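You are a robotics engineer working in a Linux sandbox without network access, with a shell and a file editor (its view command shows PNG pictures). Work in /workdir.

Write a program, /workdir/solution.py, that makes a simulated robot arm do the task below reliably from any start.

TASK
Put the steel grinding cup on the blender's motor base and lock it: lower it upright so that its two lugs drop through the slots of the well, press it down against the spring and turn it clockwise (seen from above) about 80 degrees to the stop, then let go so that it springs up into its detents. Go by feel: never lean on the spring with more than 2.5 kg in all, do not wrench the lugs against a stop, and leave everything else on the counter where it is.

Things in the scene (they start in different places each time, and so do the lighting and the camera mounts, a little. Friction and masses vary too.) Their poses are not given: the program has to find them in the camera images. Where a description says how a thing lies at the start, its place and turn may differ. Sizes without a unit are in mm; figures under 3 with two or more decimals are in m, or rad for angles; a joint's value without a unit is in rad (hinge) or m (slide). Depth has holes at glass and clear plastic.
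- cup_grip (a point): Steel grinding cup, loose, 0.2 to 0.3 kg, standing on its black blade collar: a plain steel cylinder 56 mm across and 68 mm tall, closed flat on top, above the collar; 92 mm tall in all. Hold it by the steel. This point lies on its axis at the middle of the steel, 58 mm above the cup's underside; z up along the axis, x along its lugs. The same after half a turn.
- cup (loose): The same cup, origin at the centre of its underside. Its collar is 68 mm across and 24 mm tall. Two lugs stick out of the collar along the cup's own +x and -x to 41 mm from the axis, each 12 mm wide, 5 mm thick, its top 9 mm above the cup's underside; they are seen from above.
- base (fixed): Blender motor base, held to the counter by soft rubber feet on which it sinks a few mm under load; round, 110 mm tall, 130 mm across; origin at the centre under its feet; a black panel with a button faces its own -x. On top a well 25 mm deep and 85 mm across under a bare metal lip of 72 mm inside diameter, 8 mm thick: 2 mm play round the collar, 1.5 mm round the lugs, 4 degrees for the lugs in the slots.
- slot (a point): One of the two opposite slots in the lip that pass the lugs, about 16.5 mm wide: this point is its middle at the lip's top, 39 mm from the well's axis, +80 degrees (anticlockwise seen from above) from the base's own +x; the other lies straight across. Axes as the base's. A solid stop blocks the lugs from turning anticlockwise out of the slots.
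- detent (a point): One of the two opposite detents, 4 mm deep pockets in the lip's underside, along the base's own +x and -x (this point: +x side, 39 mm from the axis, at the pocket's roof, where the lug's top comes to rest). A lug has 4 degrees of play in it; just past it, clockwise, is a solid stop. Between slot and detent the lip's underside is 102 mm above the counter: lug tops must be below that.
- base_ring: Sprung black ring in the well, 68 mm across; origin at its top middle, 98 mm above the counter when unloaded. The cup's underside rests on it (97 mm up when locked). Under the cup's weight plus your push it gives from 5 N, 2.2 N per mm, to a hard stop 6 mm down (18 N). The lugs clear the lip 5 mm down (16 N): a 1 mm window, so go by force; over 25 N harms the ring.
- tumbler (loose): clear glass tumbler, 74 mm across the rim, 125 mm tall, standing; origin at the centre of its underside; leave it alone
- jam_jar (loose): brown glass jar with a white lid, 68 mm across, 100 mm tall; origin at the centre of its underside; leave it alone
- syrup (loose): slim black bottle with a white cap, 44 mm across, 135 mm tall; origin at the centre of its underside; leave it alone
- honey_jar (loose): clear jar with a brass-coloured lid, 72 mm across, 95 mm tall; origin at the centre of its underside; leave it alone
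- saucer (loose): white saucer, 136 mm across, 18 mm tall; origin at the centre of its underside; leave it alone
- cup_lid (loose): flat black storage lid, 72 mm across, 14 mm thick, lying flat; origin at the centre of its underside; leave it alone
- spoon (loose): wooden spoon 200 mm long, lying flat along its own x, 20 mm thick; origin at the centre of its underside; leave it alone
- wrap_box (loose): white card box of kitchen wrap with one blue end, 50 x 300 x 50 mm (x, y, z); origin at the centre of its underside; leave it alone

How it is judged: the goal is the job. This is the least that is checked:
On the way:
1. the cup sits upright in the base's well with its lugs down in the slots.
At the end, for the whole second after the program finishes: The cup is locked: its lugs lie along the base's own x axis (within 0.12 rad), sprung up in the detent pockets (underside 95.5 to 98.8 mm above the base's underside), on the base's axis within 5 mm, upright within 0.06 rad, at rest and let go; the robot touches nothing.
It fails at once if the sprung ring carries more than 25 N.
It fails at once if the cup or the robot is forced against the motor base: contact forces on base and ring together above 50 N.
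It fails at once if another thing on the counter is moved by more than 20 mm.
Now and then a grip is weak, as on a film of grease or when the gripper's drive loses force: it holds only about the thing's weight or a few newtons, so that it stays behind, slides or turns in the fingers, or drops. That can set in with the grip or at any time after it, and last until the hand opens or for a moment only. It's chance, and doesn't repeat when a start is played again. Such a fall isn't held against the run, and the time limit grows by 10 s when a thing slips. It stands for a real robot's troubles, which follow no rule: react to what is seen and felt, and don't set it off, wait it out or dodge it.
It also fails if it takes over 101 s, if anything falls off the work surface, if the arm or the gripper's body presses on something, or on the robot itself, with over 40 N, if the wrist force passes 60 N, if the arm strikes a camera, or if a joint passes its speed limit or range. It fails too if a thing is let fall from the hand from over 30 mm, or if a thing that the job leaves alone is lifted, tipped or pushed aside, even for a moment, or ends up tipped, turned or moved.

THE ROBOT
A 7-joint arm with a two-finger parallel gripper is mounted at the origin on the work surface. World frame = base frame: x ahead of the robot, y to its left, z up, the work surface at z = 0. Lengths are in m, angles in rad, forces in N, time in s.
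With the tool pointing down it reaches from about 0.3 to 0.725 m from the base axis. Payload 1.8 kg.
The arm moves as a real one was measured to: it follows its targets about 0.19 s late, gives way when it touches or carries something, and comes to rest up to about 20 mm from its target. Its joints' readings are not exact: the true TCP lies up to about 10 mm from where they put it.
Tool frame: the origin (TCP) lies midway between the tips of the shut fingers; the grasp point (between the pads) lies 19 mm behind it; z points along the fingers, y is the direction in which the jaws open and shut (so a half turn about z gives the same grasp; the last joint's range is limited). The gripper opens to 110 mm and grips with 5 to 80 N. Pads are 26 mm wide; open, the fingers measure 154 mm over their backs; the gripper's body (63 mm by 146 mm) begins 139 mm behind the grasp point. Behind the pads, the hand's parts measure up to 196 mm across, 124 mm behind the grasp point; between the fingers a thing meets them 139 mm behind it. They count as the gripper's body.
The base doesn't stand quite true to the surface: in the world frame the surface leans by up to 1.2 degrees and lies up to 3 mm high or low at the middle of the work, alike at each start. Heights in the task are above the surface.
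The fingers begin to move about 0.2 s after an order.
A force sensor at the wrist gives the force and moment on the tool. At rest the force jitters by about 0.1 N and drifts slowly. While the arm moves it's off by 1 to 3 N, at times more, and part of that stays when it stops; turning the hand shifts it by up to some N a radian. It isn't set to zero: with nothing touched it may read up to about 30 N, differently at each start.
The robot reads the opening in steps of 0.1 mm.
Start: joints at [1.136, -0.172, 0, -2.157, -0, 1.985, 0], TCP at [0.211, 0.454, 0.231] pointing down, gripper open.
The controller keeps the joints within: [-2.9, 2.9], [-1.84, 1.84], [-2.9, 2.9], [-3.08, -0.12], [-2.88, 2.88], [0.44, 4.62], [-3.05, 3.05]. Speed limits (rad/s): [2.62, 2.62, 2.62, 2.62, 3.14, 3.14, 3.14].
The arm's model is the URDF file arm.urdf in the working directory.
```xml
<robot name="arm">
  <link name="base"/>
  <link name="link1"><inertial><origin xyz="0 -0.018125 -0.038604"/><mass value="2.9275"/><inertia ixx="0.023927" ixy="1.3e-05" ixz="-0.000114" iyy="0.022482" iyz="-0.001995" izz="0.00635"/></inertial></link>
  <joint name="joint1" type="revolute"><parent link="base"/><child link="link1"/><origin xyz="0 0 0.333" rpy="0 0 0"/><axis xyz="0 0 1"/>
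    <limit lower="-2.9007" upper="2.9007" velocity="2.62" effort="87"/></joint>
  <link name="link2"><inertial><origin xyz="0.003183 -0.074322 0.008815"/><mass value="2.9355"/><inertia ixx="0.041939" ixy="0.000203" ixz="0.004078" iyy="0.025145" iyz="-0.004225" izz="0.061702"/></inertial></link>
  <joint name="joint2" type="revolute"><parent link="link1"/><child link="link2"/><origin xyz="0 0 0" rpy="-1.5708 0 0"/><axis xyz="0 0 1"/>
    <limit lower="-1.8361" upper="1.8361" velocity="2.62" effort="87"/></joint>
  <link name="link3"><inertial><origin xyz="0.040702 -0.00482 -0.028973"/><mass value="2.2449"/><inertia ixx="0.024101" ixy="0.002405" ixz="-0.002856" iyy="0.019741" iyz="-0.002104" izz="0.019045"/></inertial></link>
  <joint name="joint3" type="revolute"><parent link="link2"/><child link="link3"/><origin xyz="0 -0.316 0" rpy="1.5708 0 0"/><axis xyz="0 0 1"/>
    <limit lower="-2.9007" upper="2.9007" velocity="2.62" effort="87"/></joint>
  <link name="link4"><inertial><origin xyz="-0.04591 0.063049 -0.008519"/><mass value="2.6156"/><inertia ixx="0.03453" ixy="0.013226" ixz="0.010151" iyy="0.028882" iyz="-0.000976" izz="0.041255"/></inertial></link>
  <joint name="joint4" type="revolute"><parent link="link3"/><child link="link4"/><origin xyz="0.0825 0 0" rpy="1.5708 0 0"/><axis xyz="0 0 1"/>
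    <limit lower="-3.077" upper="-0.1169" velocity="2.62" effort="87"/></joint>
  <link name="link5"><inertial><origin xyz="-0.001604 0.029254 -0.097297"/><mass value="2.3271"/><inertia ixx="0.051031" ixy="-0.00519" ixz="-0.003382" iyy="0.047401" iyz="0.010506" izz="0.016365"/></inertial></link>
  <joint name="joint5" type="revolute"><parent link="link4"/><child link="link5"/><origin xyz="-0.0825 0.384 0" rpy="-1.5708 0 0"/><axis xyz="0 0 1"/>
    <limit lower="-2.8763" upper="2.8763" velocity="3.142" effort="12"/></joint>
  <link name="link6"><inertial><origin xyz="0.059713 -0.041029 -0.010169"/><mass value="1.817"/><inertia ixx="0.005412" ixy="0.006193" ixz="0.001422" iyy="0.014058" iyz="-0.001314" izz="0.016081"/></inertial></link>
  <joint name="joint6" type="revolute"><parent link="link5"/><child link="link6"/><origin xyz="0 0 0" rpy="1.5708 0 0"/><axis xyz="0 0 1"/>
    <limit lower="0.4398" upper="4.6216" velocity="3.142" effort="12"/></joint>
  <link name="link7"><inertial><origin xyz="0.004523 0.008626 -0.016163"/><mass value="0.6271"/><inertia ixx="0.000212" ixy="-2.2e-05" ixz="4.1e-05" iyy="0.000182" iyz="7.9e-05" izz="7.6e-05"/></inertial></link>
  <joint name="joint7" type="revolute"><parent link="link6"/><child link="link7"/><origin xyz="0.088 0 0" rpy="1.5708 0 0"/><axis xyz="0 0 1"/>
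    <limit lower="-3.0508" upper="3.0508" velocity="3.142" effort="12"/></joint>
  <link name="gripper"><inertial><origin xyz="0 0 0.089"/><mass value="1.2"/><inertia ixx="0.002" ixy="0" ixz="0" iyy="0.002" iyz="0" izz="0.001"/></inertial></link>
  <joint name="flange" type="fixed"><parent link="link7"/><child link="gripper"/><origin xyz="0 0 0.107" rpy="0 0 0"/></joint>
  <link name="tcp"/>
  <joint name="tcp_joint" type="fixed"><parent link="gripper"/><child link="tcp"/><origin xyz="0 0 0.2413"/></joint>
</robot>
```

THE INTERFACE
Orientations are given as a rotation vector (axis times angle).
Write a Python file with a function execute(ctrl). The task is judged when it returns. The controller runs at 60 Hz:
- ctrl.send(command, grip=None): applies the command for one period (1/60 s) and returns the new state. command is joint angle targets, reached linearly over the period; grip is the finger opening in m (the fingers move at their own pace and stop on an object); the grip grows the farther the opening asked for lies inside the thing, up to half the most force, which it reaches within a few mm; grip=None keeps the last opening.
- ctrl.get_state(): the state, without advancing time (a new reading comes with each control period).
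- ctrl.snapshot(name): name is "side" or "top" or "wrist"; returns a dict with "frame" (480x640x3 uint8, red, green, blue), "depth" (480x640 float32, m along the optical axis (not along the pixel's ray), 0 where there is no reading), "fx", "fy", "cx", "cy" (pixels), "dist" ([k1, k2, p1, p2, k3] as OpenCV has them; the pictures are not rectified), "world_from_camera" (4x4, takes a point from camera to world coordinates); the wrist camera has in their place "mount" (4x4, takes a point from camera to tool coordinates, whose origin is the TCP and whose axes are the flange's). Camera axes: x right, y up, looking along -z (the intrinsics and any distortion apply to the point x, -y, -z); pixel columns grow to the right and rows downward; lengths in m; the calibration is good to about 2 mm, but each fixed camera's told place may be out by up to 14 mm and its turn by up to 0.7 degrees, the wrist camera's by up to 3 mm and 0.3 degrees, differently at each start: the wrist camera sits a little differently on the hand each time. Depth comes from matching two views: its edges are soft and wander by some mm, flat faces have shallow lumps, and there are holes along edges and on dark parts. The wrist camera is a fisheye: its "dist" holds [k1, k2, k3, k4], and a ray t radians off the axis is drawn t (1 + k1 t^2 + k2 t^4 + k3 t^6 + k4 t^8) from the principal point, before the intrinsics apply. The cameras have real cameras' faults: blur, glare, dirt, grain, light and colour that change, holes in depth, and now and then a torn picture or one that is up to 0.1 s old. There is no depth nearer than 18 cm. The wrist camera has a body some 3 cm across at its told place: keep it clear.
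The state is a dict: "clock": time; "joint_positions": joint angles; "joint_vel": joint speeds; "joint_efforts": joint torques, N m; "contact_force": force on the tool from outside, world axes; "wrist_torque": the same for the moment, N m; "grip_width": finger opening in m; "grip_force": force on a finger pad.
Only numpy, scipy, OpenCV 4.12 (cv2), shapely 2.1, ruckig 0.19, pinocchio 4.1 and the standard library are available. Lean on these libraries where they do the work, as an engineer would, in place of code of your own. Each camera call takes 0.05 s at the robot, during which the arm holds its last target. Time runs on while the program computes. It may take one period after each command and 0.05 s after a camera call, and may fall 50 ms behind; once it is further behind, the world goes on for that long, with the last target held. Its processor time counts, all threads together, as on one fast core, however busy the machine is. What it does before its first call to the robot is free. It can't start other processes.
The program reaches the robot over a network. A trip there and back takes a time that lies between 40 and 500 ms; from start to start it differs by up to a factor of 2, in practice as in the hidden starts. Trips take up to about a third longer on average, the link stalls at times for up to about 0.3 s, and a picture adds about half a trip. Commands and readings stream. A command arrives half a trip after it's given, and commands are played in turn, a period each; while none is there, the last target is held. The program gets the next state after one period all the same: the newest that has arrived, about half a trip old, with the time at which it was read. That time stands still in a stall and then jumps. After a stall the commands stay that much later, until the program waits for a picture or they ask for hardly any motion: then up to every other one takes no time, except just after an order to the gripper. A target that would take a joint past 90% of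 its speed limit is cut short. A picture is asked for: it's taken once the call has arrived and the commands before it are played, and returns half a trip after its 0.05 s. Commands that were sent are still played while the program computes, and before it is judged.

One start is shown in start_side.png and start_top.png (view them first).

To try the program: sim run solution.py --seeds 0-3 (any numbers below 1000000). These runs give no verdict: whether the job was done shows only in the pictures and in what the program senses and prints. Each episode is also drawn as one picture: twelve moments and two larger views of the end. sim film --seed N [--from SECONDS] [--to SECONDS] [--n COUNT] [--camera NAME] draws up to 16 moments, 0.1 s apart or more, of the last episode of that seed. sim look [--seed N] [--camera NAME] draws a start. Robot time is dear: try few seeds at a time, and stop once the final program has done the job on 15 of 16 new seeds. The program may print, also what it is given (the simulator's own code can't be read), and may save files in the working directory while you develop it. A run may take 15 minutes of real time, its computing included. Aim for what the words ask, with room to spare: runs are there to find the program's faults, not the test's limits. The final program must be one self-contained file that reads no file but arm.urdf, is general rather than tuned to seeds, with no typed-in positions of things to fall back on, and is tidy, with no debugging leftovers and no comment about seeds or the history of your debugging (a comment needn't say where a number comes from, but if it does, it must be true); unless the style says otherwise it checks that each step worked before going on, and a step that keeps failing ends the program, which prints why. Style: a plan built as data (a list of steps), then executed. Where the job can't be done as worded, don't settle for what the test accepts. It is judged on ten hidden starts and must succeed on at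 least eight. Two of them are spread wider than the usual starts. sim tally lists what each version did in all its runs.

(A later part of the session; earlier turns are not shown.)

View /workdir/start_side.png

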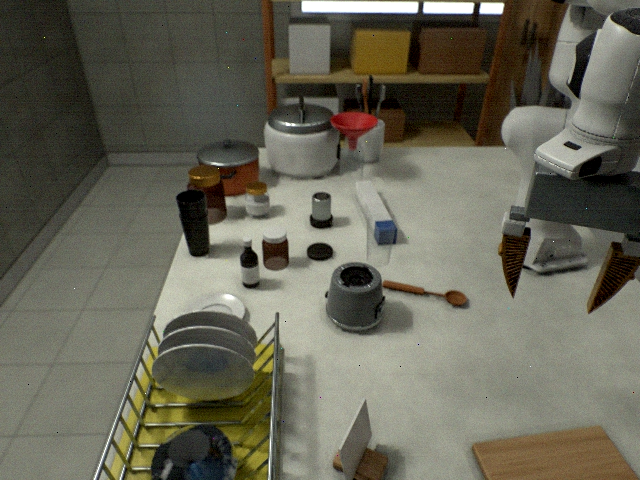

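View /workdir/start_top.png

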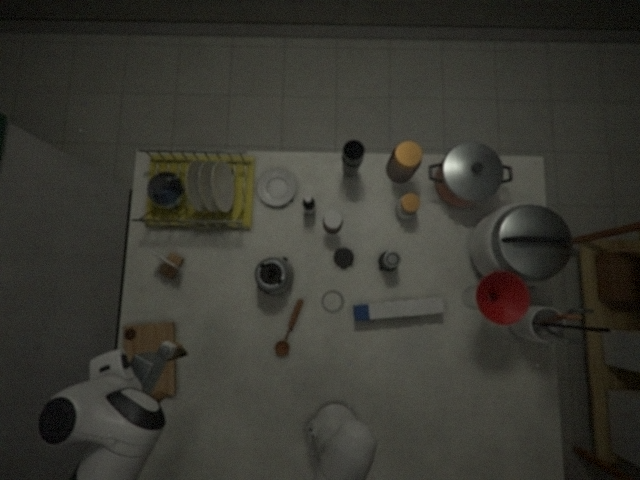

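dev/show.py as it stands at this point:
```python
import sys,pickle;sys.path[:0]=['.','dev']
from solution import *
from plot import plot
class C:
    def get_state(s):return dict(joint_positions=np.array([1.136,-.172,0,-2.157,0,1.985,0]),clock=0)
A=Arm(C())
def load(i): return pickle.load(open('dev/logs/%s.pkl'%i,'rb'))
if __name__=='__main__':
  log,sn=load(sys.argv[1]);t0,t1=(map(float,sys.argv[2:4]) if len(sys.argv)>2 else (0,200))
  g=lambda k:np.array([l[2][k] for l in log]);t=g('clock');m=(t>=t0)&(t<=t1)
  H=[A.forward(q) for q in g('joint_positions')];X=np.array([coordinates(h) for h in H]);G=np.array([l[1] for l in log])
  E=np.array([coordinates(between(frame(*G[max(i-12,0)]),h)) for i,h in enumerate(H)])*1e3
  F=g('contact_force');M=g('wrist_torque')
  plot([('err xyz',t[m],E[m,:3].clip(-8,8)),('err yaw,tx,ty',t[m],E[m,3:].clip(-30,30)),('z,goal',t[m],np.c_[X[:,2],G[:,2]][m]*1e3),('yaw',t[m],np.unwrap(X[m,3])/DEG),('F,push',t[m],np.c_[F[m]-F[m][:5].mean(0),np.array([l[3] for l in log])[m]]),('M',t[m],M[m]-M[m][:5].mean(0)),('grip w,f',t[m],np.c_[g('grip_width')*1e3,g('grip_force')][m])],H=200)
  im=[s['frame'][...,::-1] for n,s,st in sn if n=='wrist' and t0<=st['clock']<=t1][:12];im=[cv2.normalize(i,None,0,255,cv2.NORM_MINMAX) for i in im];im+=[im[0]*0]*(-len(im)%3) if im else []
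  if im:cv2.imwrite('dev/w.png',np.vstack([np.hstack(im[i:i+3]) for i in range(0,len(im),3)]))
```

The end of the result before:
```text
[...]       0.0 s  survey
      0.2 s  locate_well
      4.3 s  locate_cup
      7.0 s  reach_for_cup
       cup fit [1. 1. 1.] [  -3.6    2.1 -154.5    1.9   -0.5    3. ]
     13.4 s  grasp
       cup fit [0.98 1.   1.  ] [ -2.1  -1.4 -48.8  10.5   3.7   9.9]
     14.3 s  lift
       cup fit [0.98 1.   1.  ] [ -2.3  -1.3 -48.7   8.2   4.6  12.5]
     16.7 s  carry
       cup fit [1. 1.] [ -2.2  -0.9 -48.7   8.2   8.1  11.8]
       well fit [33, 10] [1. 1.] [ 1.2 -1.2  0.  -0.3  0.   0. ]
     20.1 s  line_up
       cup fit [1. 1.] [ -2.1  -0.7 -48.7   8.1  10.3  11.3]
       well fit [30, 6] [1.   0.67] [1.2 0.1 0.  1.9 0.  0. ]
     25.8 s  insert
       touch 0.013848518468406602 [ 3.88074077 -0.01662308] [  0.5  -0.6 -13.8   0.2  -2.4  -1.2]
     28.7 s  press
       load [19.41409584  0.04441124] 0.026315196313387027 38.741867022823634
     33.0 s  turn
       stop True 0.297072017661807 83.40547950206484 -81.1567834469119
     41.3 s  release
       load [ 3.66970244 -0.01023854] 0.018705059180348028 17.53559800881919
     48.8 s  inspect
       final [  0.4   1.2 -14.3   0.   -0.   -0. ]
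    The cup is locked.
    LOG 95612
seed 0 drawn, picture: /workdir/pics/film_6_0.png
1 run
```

```bash
cd /workdir && python3 dev/show.py 95612
```

View /workdir/dev/v.png

View /workdir/dev/w.png

View /workdir/pics/film_6_0.png

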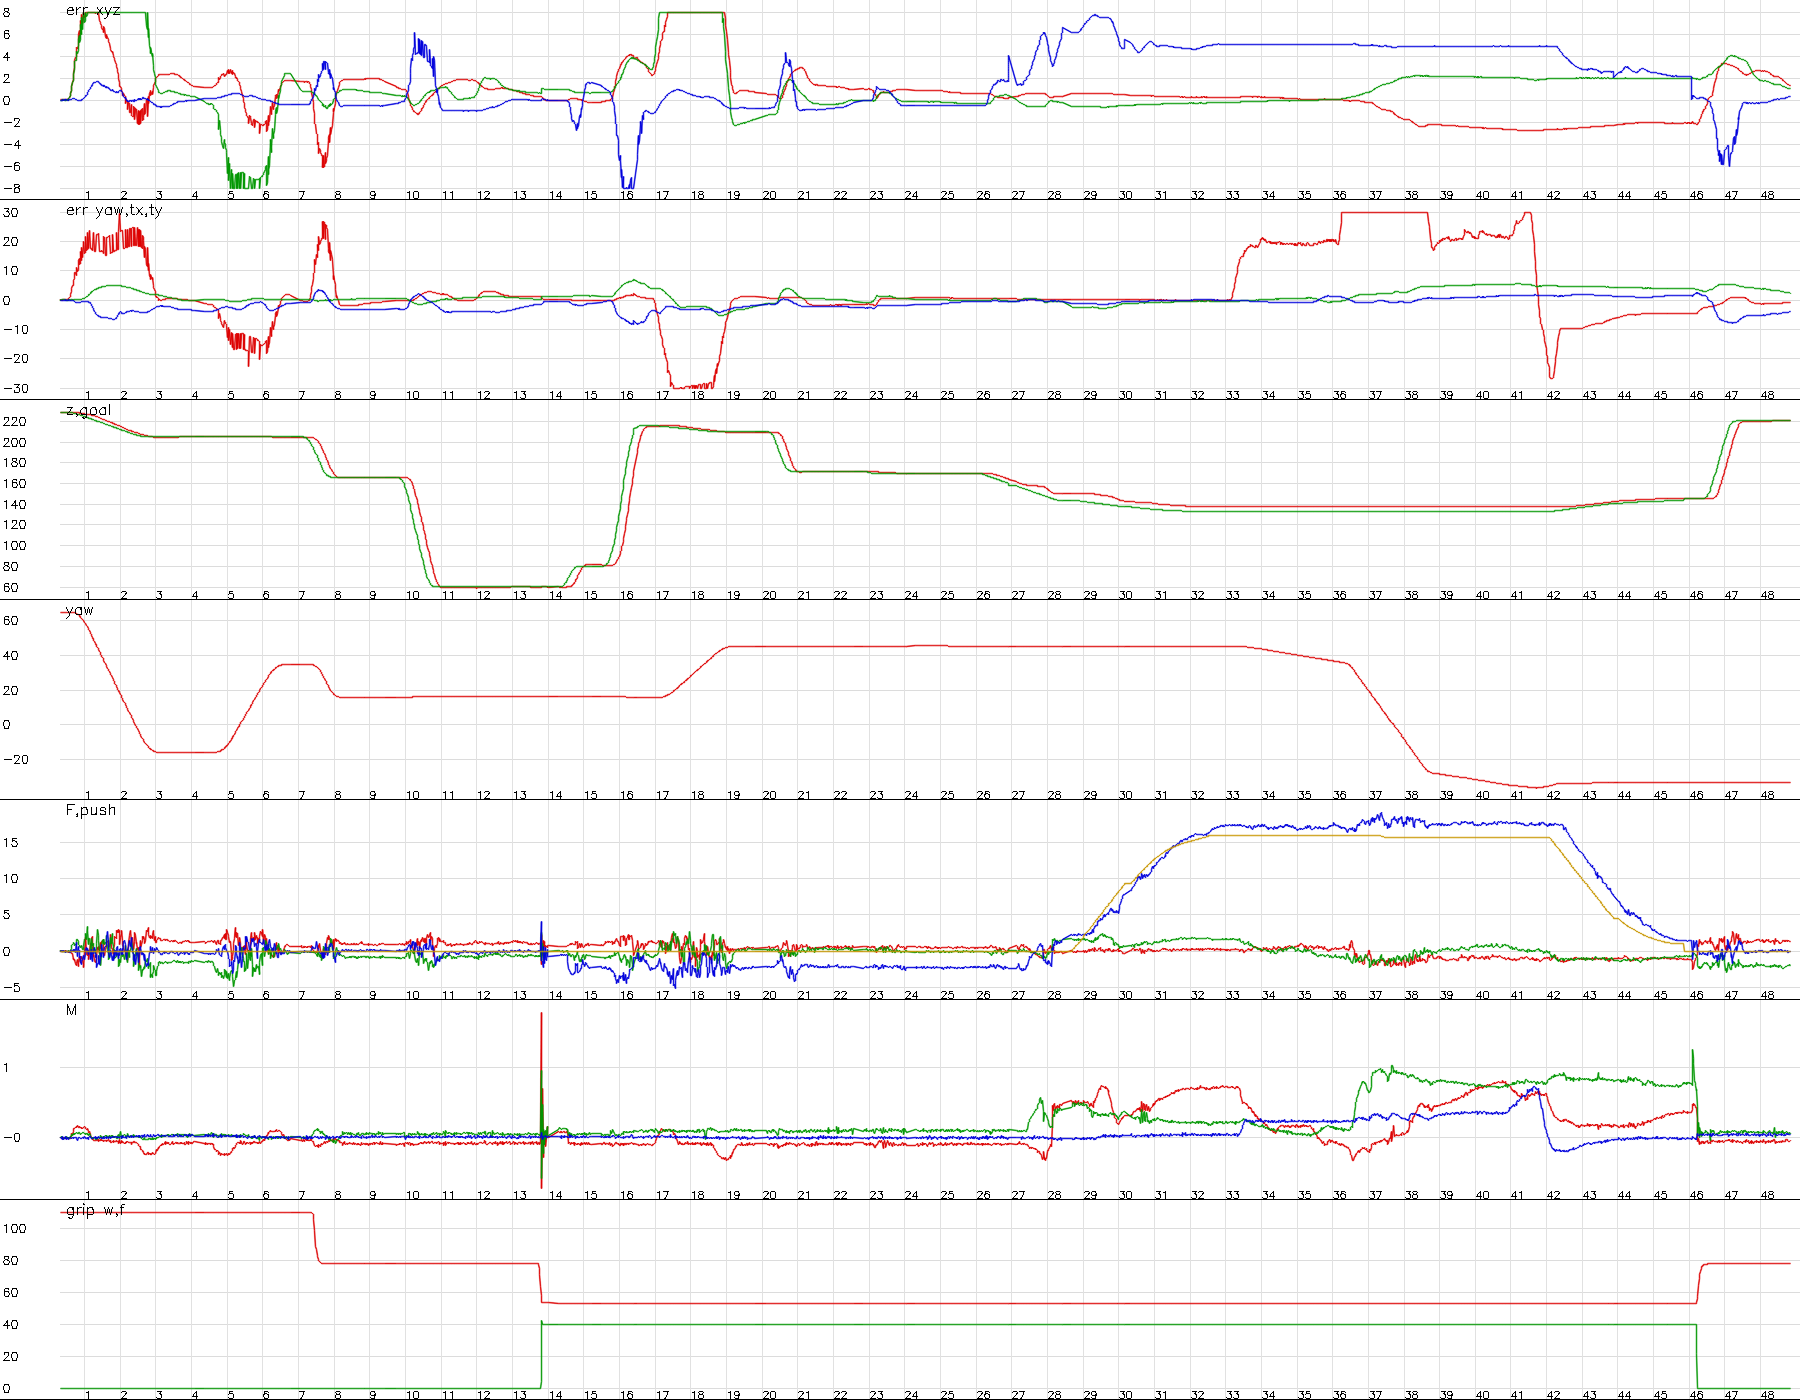

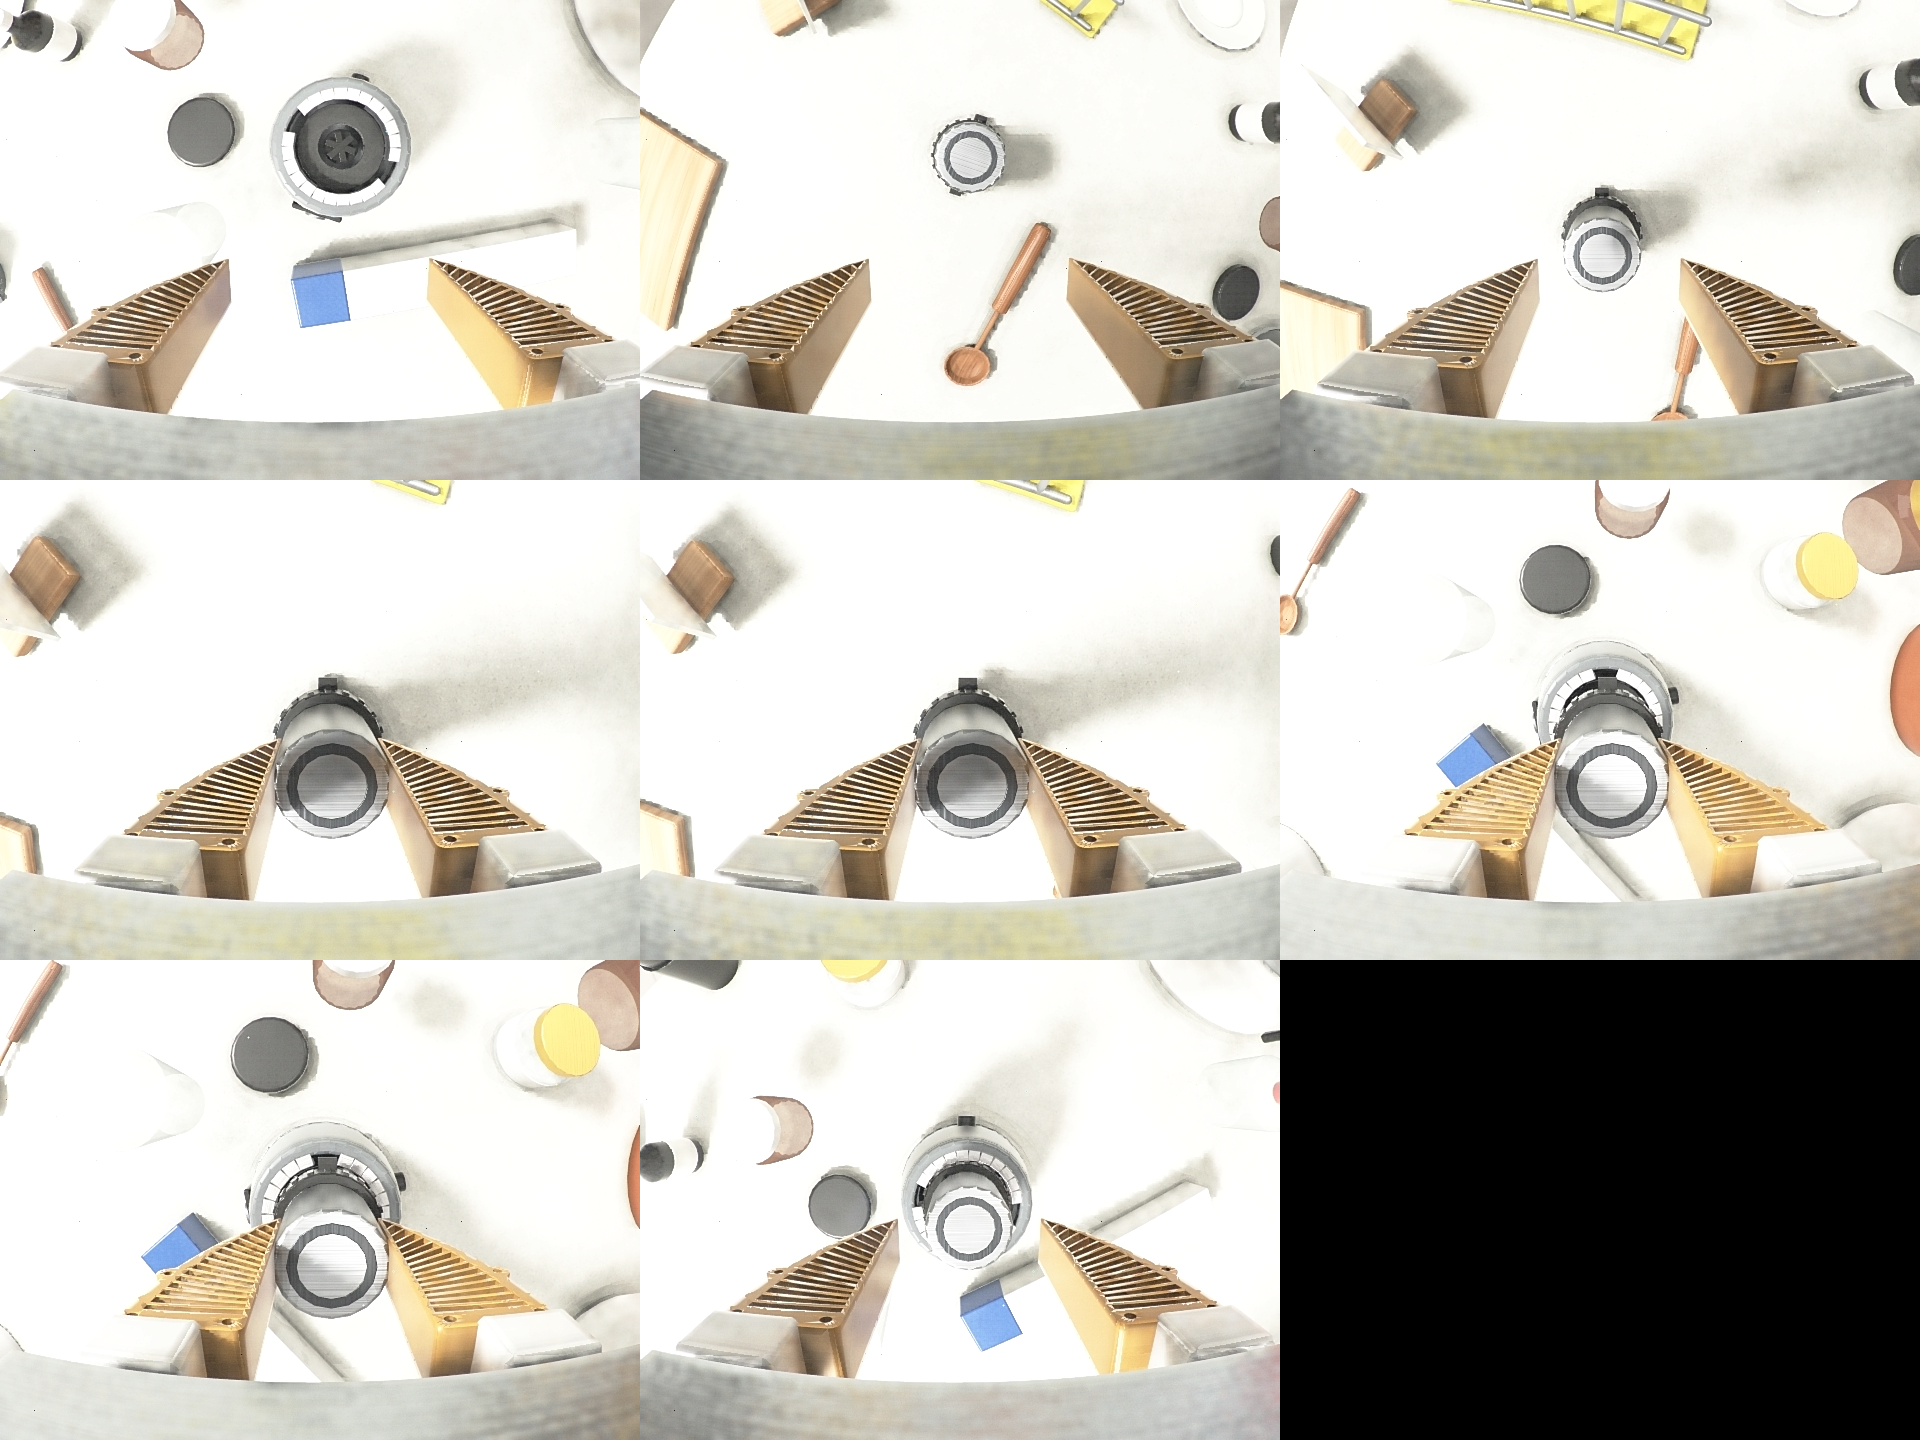

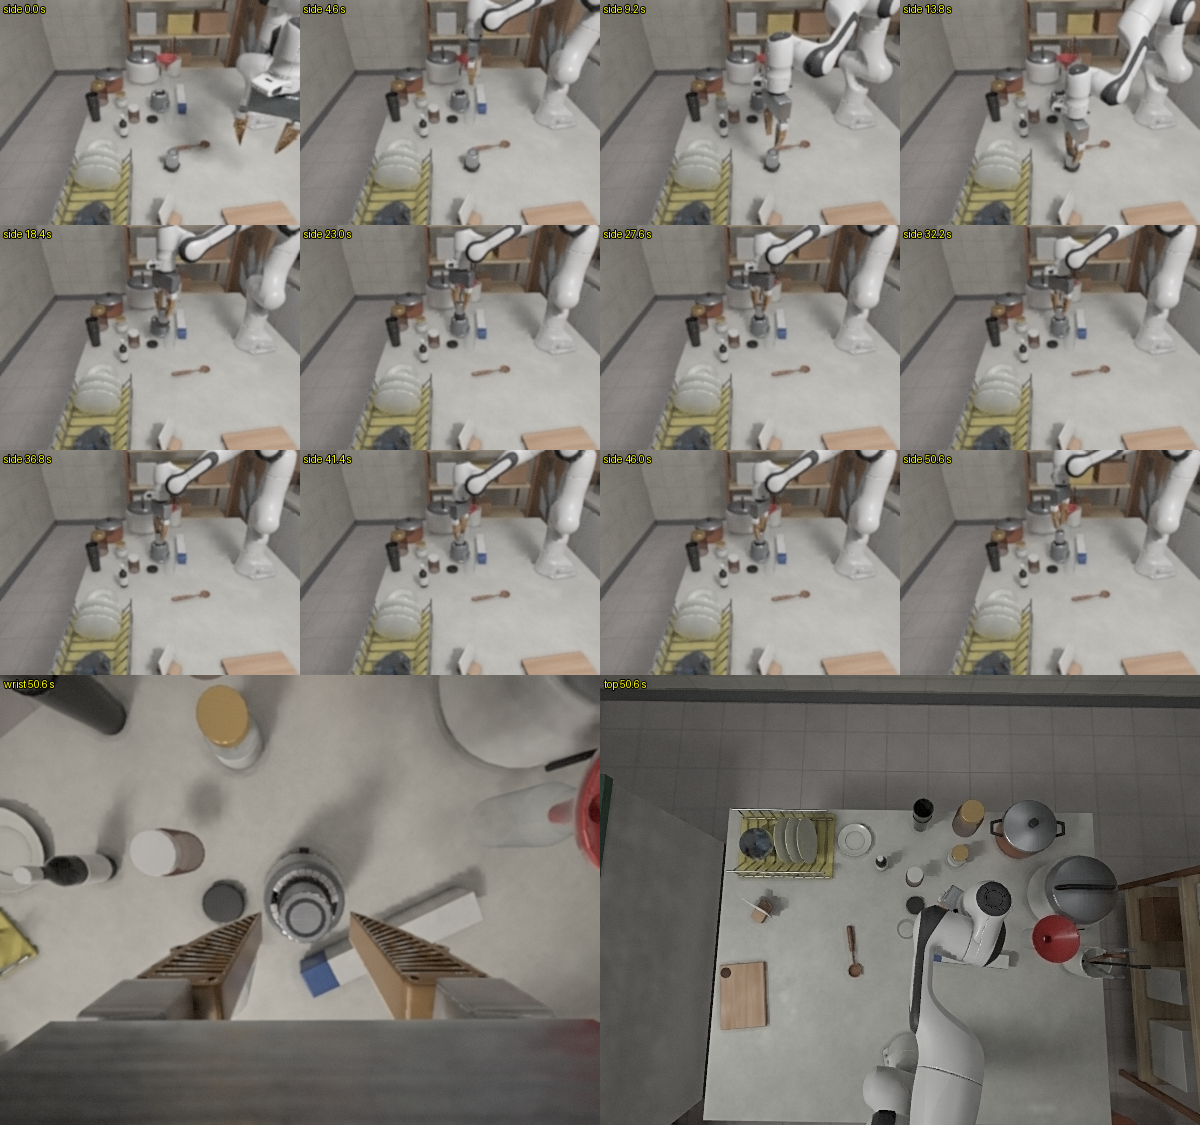

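```bash
cd /workdir && python3 dev/show.py 95612 25 48; cat > dev/fz.py <<'E'
import sys;sys.path[:0]=['.','dev']
from show import *
np.set_printoptions(precision=2,suppress=True,linewidth=150)
log,sn=load(sys.argv[1]);t0,t1,st=map(float,sys.argv[2:5])
g=lambda k:np.array([l[2][k] for l in log]);t=g('clock');W=np.c_[g('contact_force'),g('wrist_torque')];i0=np.searchsorted(t,t0);W-=W[i0:i0+10].mean(0)
for x in np.arange(t0,t1,st):
    i=np.searchsorted(t,x);c=coordinates(A.forward(log[i][2]['joint_positions']));print('%.1f'%x,c[:3]*1e3,'%.1f'%(c[3]/DEG),c[4:]*1e3,W[i-2:i+3].mean(0),log[i][2]['grip_width'])
E
python3 dev/fz.py 95612 25.5 47 .33
cat > dev/t2.py <<'E'
import sys;sys.path[:0]=['.','dev']
from show import *
np.set_printoptions(precision=2,suppress=True,linewidth=150)
log,sn=load(sys.argv[1])
for n,s,st in sn[1:]:
    h=A.forward(st['joint_positions']);v=View(s,h@A.FLIP@np.array(s['mount']));_,P,ok=v.cloud(1)
    if st is sn[1][2]:
        C=fit_counter(P[ok][::20]);w=find_well(v,on_counter(C,v.camera[:3,3],.109))
    L=apply(np.linalg.inv(w),P);r=np.hypot(L[...,0],L[...,1])
    print(st['clock'],[np.median(L[m][:,2])*1e3 if m.sum() else 0 for m in (ok&(r>.04)&(r<.05)&(abs(L[...,2])<.01),ok&(r<.02)&(abs(L[...,2]-.08)<.02),ok&(r<.2)&(abs(L[...,2]+.11)<.02))])
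E
python3 dev/t2.py 95612
```

```text
25.5 [ 505.39 -154.24  169.55] 45.4 [  3.06 -26.69] [ 0.03  0.04  0.02  0.01  0.01 -0.  ] 0.0528
25.8 [ 505.37 -154.27  169.55] 45.4 [  2.88 -26.61] [-0.06 -0.    0.08  0.   -0.   -0.  ] 0.0528
26.2 [ 505.37 -154.27  169.54] 45.4 [  2.86 -26.6 ] [-0.06  0.    0.08 -0.    0.   -0.  ] 0.0528
26.5 [ 504.86 -154.12  168.96] 45.4 [  3.17 -25.68] [ 0.    0.    0.2   0.    0.02 -0.  ] 0.0528
26.8 [ 504.5  -154.05  165.28] 45.4 [  2.81 -26.53] [-0.57 -0.1   0.07 -0.    0.   -0.  ] 0.0528
27.1 [ 505.03 -154.28  161.15] 45.4 [  2.71 -26.59] [ 0.02 -0.04  0.1   0.    0.01  0.  ] 0.0528
27.5 [ 505.64 -154.49  158.09] 45.4 [  2.97 -25.59] [-0.24  0.02  1.09 -0.04  0.12  0.  ] 0.0528
27.8 [ 505.58 -154.47  157.34] 45.4 [  2.8  -26.17] [-1.41 -0.45  3.16 -0.13  0.44  0.01] 0.0528
28.1 [ 505.14 -154.39  150.86] 45.4 [  2.47 -26.73] [-0.09  1.18  2.24  0.37  0.15 -0.01] 0.0528
28.5 [ 505.62 -154.47  150.18] 45.4 [  1.85 -28.61] [-0.62  1.69  4.25  0.59  0.34 -0.01] 0.0528
28.8 [ 505.67 -154.48  150.2 ] 45.4 [  1.8  -28.76] [-0.59  1.63  4.5   0.6   0.39 -0.  ] 0.0528
29.1 [ 505.65 -154.49  150.18] 45.4 [  1.8  -28.71] [-0.48  1.57  4.64  0.59  0.35 -0.01] 0.0528
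29.5 [ 505.66 -154.5   148.98] 45.4 [  1.67 -29.04] [-0.21  2.12  6.55  0.78  0.23  0.01] 0.0528
29.8 [ 505.68 -154.49  147.18] 45.4 [  1.74 -28.74] [-0.53  1.79  7.99  0.55  0.25  0.03] 0.0528
30.1 [ 505.63 -154.51  143.13] 45.4 [  2.16 -27.16] [-0.81  0.67  9.93  0.39  0.27  0.04] 0.05291
30.4 [ 505.56 -154.48  142.14] 45.4 [  2.12 -27.17] [-0.33  0.86 11.45  0.46  0.19  0.02] 0.05291
30.8 [ 505.53 -154.5   141.52] 45.4 [  2.17 -27.02] [-0.4   1.2  12.65  0.52  0.18  0.03] 0.05291
31.1 [ 505.46 -154.51  140.12] 45.4 [  2.25 -26.72] [-0.44  1.32 14.76  0.64  0.17  0.04] 0.05291
31.4 [ 505.4  -154.48  139.22] 45.4 [  2.22 -26.65] [-0.36  1.52 16.28  0.71  0.13  0.04] 0.05291
31.8 [ 505.37 -154.47  138.44] 45.4 [  2.26 -26.53] [-0.24  1.85 17.47  0.79  0.12  0.05] 0.05291
32.1 [ 505.36 -154.46  137.97] 45.4 [  2.33 -26.3 ] [-0.26  1.84 18.23  0.79  0.12  0.05] 0.05291
32.4 [ 505.36 -154.46  137.93] 45.4 [  2.34 -26.28] [-0.27  1.78 18.35  0.79  0.12  0.05] 0.05291
32.8 [ 505.34 -154.44  137.77] 45.4 [  2.29 -26.4 ] [-0.23  1.67 19.29  0.8   0.12  0.04] 0.05291
33.1 [ 505.32 -154.44  137.72] 45.4 [  2.28 -26.44] [-0.38  1.7  19.57  0.81  0.13  0.05] 0.05291
33.4 [ 505.33 -154.38  137.7 ] 45.3 [  2.3  -26.41] [-0.39  1.43 19.59  0.7   0.14  0.09] 0.05291
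33.7 [ 505.34 -154.37  137.71] 44.4 [  2.29 -26.42] [-0.25  0.82 19.16  0.47  0.1   0.23] 0.05291
34.1 [ 505.35 -154.35  137.71] 43.5 [  2.29 -26.44] [-0.14  0.28 19.48  0.3   0.06  0.24] 0.05291
34.4 [ 505.35 -154.36  137.71] 42.2 [  2.28 -26.44] [-0.17 -0.16 19.2   0.18  0.01  0.23] 0.05291
34.7 [ 505.32 -154.47  137.72] 41.1 [  1.98 -26.37] [ 0.12  0.4  19.57  0.25 -0.01  0.23] 0.05291
35.1 [ 505.32 -154.49  137.73] 39.9 [  1.83 -26.33] [ 0.35  0.22 19.05  0.25 -0.04  0.24] 0.05291
35.4 [ 505.29 -154.54  137.71] 38.8 [  1.63 -26.23] [ 0.15  0.07 19.14  0.24 -0.05  0.23] 0.05291
35.7 [ 505.31 -154.44  137.71] 37.7 [ -0.49 -25.56] [-0.09 -0.48 19.15  0.02  0.04  0.24] 0.05291
36.1 [ 505.33 -154.44  137.73] 36.6 [ -1.27 -25.36] [-0.09 -0.62 19.69  0.02  0.04  0.23] 0.05291
36.4 [ 505.32 -154.43  137.71] 35.3 [ -1.27 -25.31] [-0.25 -0.63 18.89 -0.04  0.02  0.24] 0.05291
36.7 [ 505.52 -154.31  137.62] 27.4 [ -1.63 -25.16] [-1.83 -0.96 19.65 -0.11  0.56  0.29] 0.05291
37.0 [ 505.59 -154.2   137.63] 18.3 [ -3.77 -24.53] [-1.24 -1.71 19.99 -0.07  0.62  0.29] 0.05291
37.4 [ 505.32 -153.78  137.53] 8.4 [ -5.8 -22.7] [-1.77 -0.86 20.84  0.05  0.86  0.3 ] 0.05291
37.7 [ 505.38 -153.52  137.6 ] -0.7 [ -7.13 -22.06] [-2.02 -1.02 20.48  0.17  0.86  0.35] 0.05291
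38.0 [ 505.39 -153.16  137.67] -9.6 [ -8.84 -20.38] [-2.21 -0.72 20.08  0.16  0.8   0.27] 0.05291
38.4 [ 505.5  -152.97  137.68] -19.1 [ -8.55 -18.48] [-1.78 -0.55 20.34  0.5   0.75  0.33] 0.05291
38.7 [ 505.76 -153.06  137.68] -27.3 [ -8.3  -17.35] [-1.17  0.02 19.57  0.52  0.69  0.27] 0.05291
39.0 [ 505.81 -153.12  137.69] -28.7 [ -8.4  -17.35] [-1.48  0.12 19.71  0.56  0.72  0.33] 0.05291
39.4 [ 505.82 -153.1   137.7 ] -29.8 [ -8.35 -17.15] [-1.61  0.29 19.88  0.63  0.7   0.35] 0.05291
39.7 [ 505.78 -153.1   137.69] -30.7 [ -8.28 -16.91] [-1.34  0.43 20.06  0.72  0.67  0.37] 0.05291
40.0 [ 505.78 -153.1   137.7 ] -31.9 [ -8.19 -16.63] [-1.45  0.83 19.62  0.79  0.65  0.36] 0.05291
40.3 [ 505.78 -153.09  137.7 ] -32.9 [ -8.14 -16.45] [-1.32  0.74 19.73  0.84  0.64  0.35] 0.05291
40.7 [ 505.77 -153.09  137.68] -34.1 [ -8.   -15.99] [-1.18  0.61 20.03  0.89  0.63  0.35] 0.05291
41.0 [ 505.77 -153.1   137.7 ] -35.2 [ -7.92 -15.72] [-1.67  0.49 19.93  0.78  0.67  0.45] 0.05291
41.3 [ 505.73 -153.13  137.69] -35.9 [ -8.   -15.47] [-1.48  0.25 19.71  0.69  0.69  0.59] 0.05291
41.7 [ 505.6  -153.26  137.69] -36.6 [ -8.48 -14.89] [-1.69  0.16 19.63  0.72  0.7   0.72] 0.05291
42.0 [ 505.61 -153.26  137.69] -35.6 [ -8.49 -14.88] [-1.43 -0.02 19.56  0.67  0.7   0.05] 0.05291
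42.3 [ 505.6  -153.3   137.69] -34.0 [ -8.57 -14.85] [-1.63 -1.18 19.63  0.35  0.8  -0.18] 0.05291
42.7 [ 505.61 -153.33  138.  ] -33.8 [ -8.51 -14.47] [-1.65 -1.05 17.99  0.31  0.76 -0.17] 0.05291
43.0 [ 505.73 -153.38  138.83] -33.8 [ -8.5  -14.28] [-1.6  -0.94 15.75  0.27  0.74 -0.11] 0.05291
43.3 [ 505.77 -153.41  140.25] -33.7 [ -8.62 -14.4 ] [-1.57 -1.01 13.55  0.27  0.73 -0.07] 0.05291
43.6 [ 505.82 -153.46  141.56] -33.7 [ -8.81 -14.61] [-1.51 -1.11 11.46  0.27  0.74 -0.05] 0.05291
44.0 [ 505.89 -153.53  142.99] -33.6 [ -8.97 -14.63] [-1.49 -1.26  9.46  0.25  0.72 -0.02] 0.05291
44.3 [ 505.96 -153.59  143.98] -33.6 [ -9.17 -14.7 ] [-1.74 -1.09  7.59  0.27  0.75 -0.01] 0.05291
44.6 [ 506.03 -153.67  144.65] -33.5 [ -9.38 -14.87] [-1.44 -1.35  6.55  0.29  0.71  0.  ] 0.05291
45.0 [ 506.   -153.66  144.99] -33.5 [ -9.35 -14.72] [-1.44 -0.94  5.26  0.35  0.68 -0.  ] 0.05291
45.3 [ 505.99 -153.64  145.21] -33.5 [ -9.27 -14.42] [-1.48 -0.76  4.34  0.4   0.65  0.  ] 0.05291
45.6 [ 505.97 -153.66  145.35] -33.5 [ -9.2  -14.17] [-1.54 -0.64  3.8   0.45  0.65 -0.  ] 0.05291
46.0 [ 505.99 -153.66  145.37] -33.5 [ -9.2  -14.22] [-1.61 -0.62  3.71  0.45  0.69 -0.01] 0.05291
46.3 [ 506.22 -153.89  145.47] -33.5 [ -9.46 -13.49] [ 0.65 -2.19  2.04  0.03  0.    0.04] 0.07128
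46.6 [ 508.28 -154.68  145.17] -33.4 [-10.63 -15.73] [ 0.7  -1.99  2.08  0.04 -0.01  0.04] 0.07799
46.9 [ 510.99 -155.18  167.55] -33.3 [-12.76 -22.16] [ 0.91 -0.9   1.6   0.04 -0.01  0.04] 0.07799
4.3417 [np.float64(-0.14219391377404134), 0, np.float64(-108.90305659504406)]
7.0417 [0, 0, np.float64(-106.2576397341787)]
9.725 [0, 0, np.float64(-107.16882928395403)]
14.2833 [0, 0, np.float64(-108.67884515464053)]
15.4833 [0, 0, np.float64(-108.4439925008485)]
20.1083 [np.float64(-0.4558579844879812), 0, np.float64(-109.54706351628154)]
22.8333 [np.float64(-0.5028431213063983), np.float64(99.76731588034724), np.float64(-109.61430873414223)]
49.1167 [np.float64(-0.8600804837508996), np.float64(78.86342936735544), np.float64(-109.184992037612)]
```

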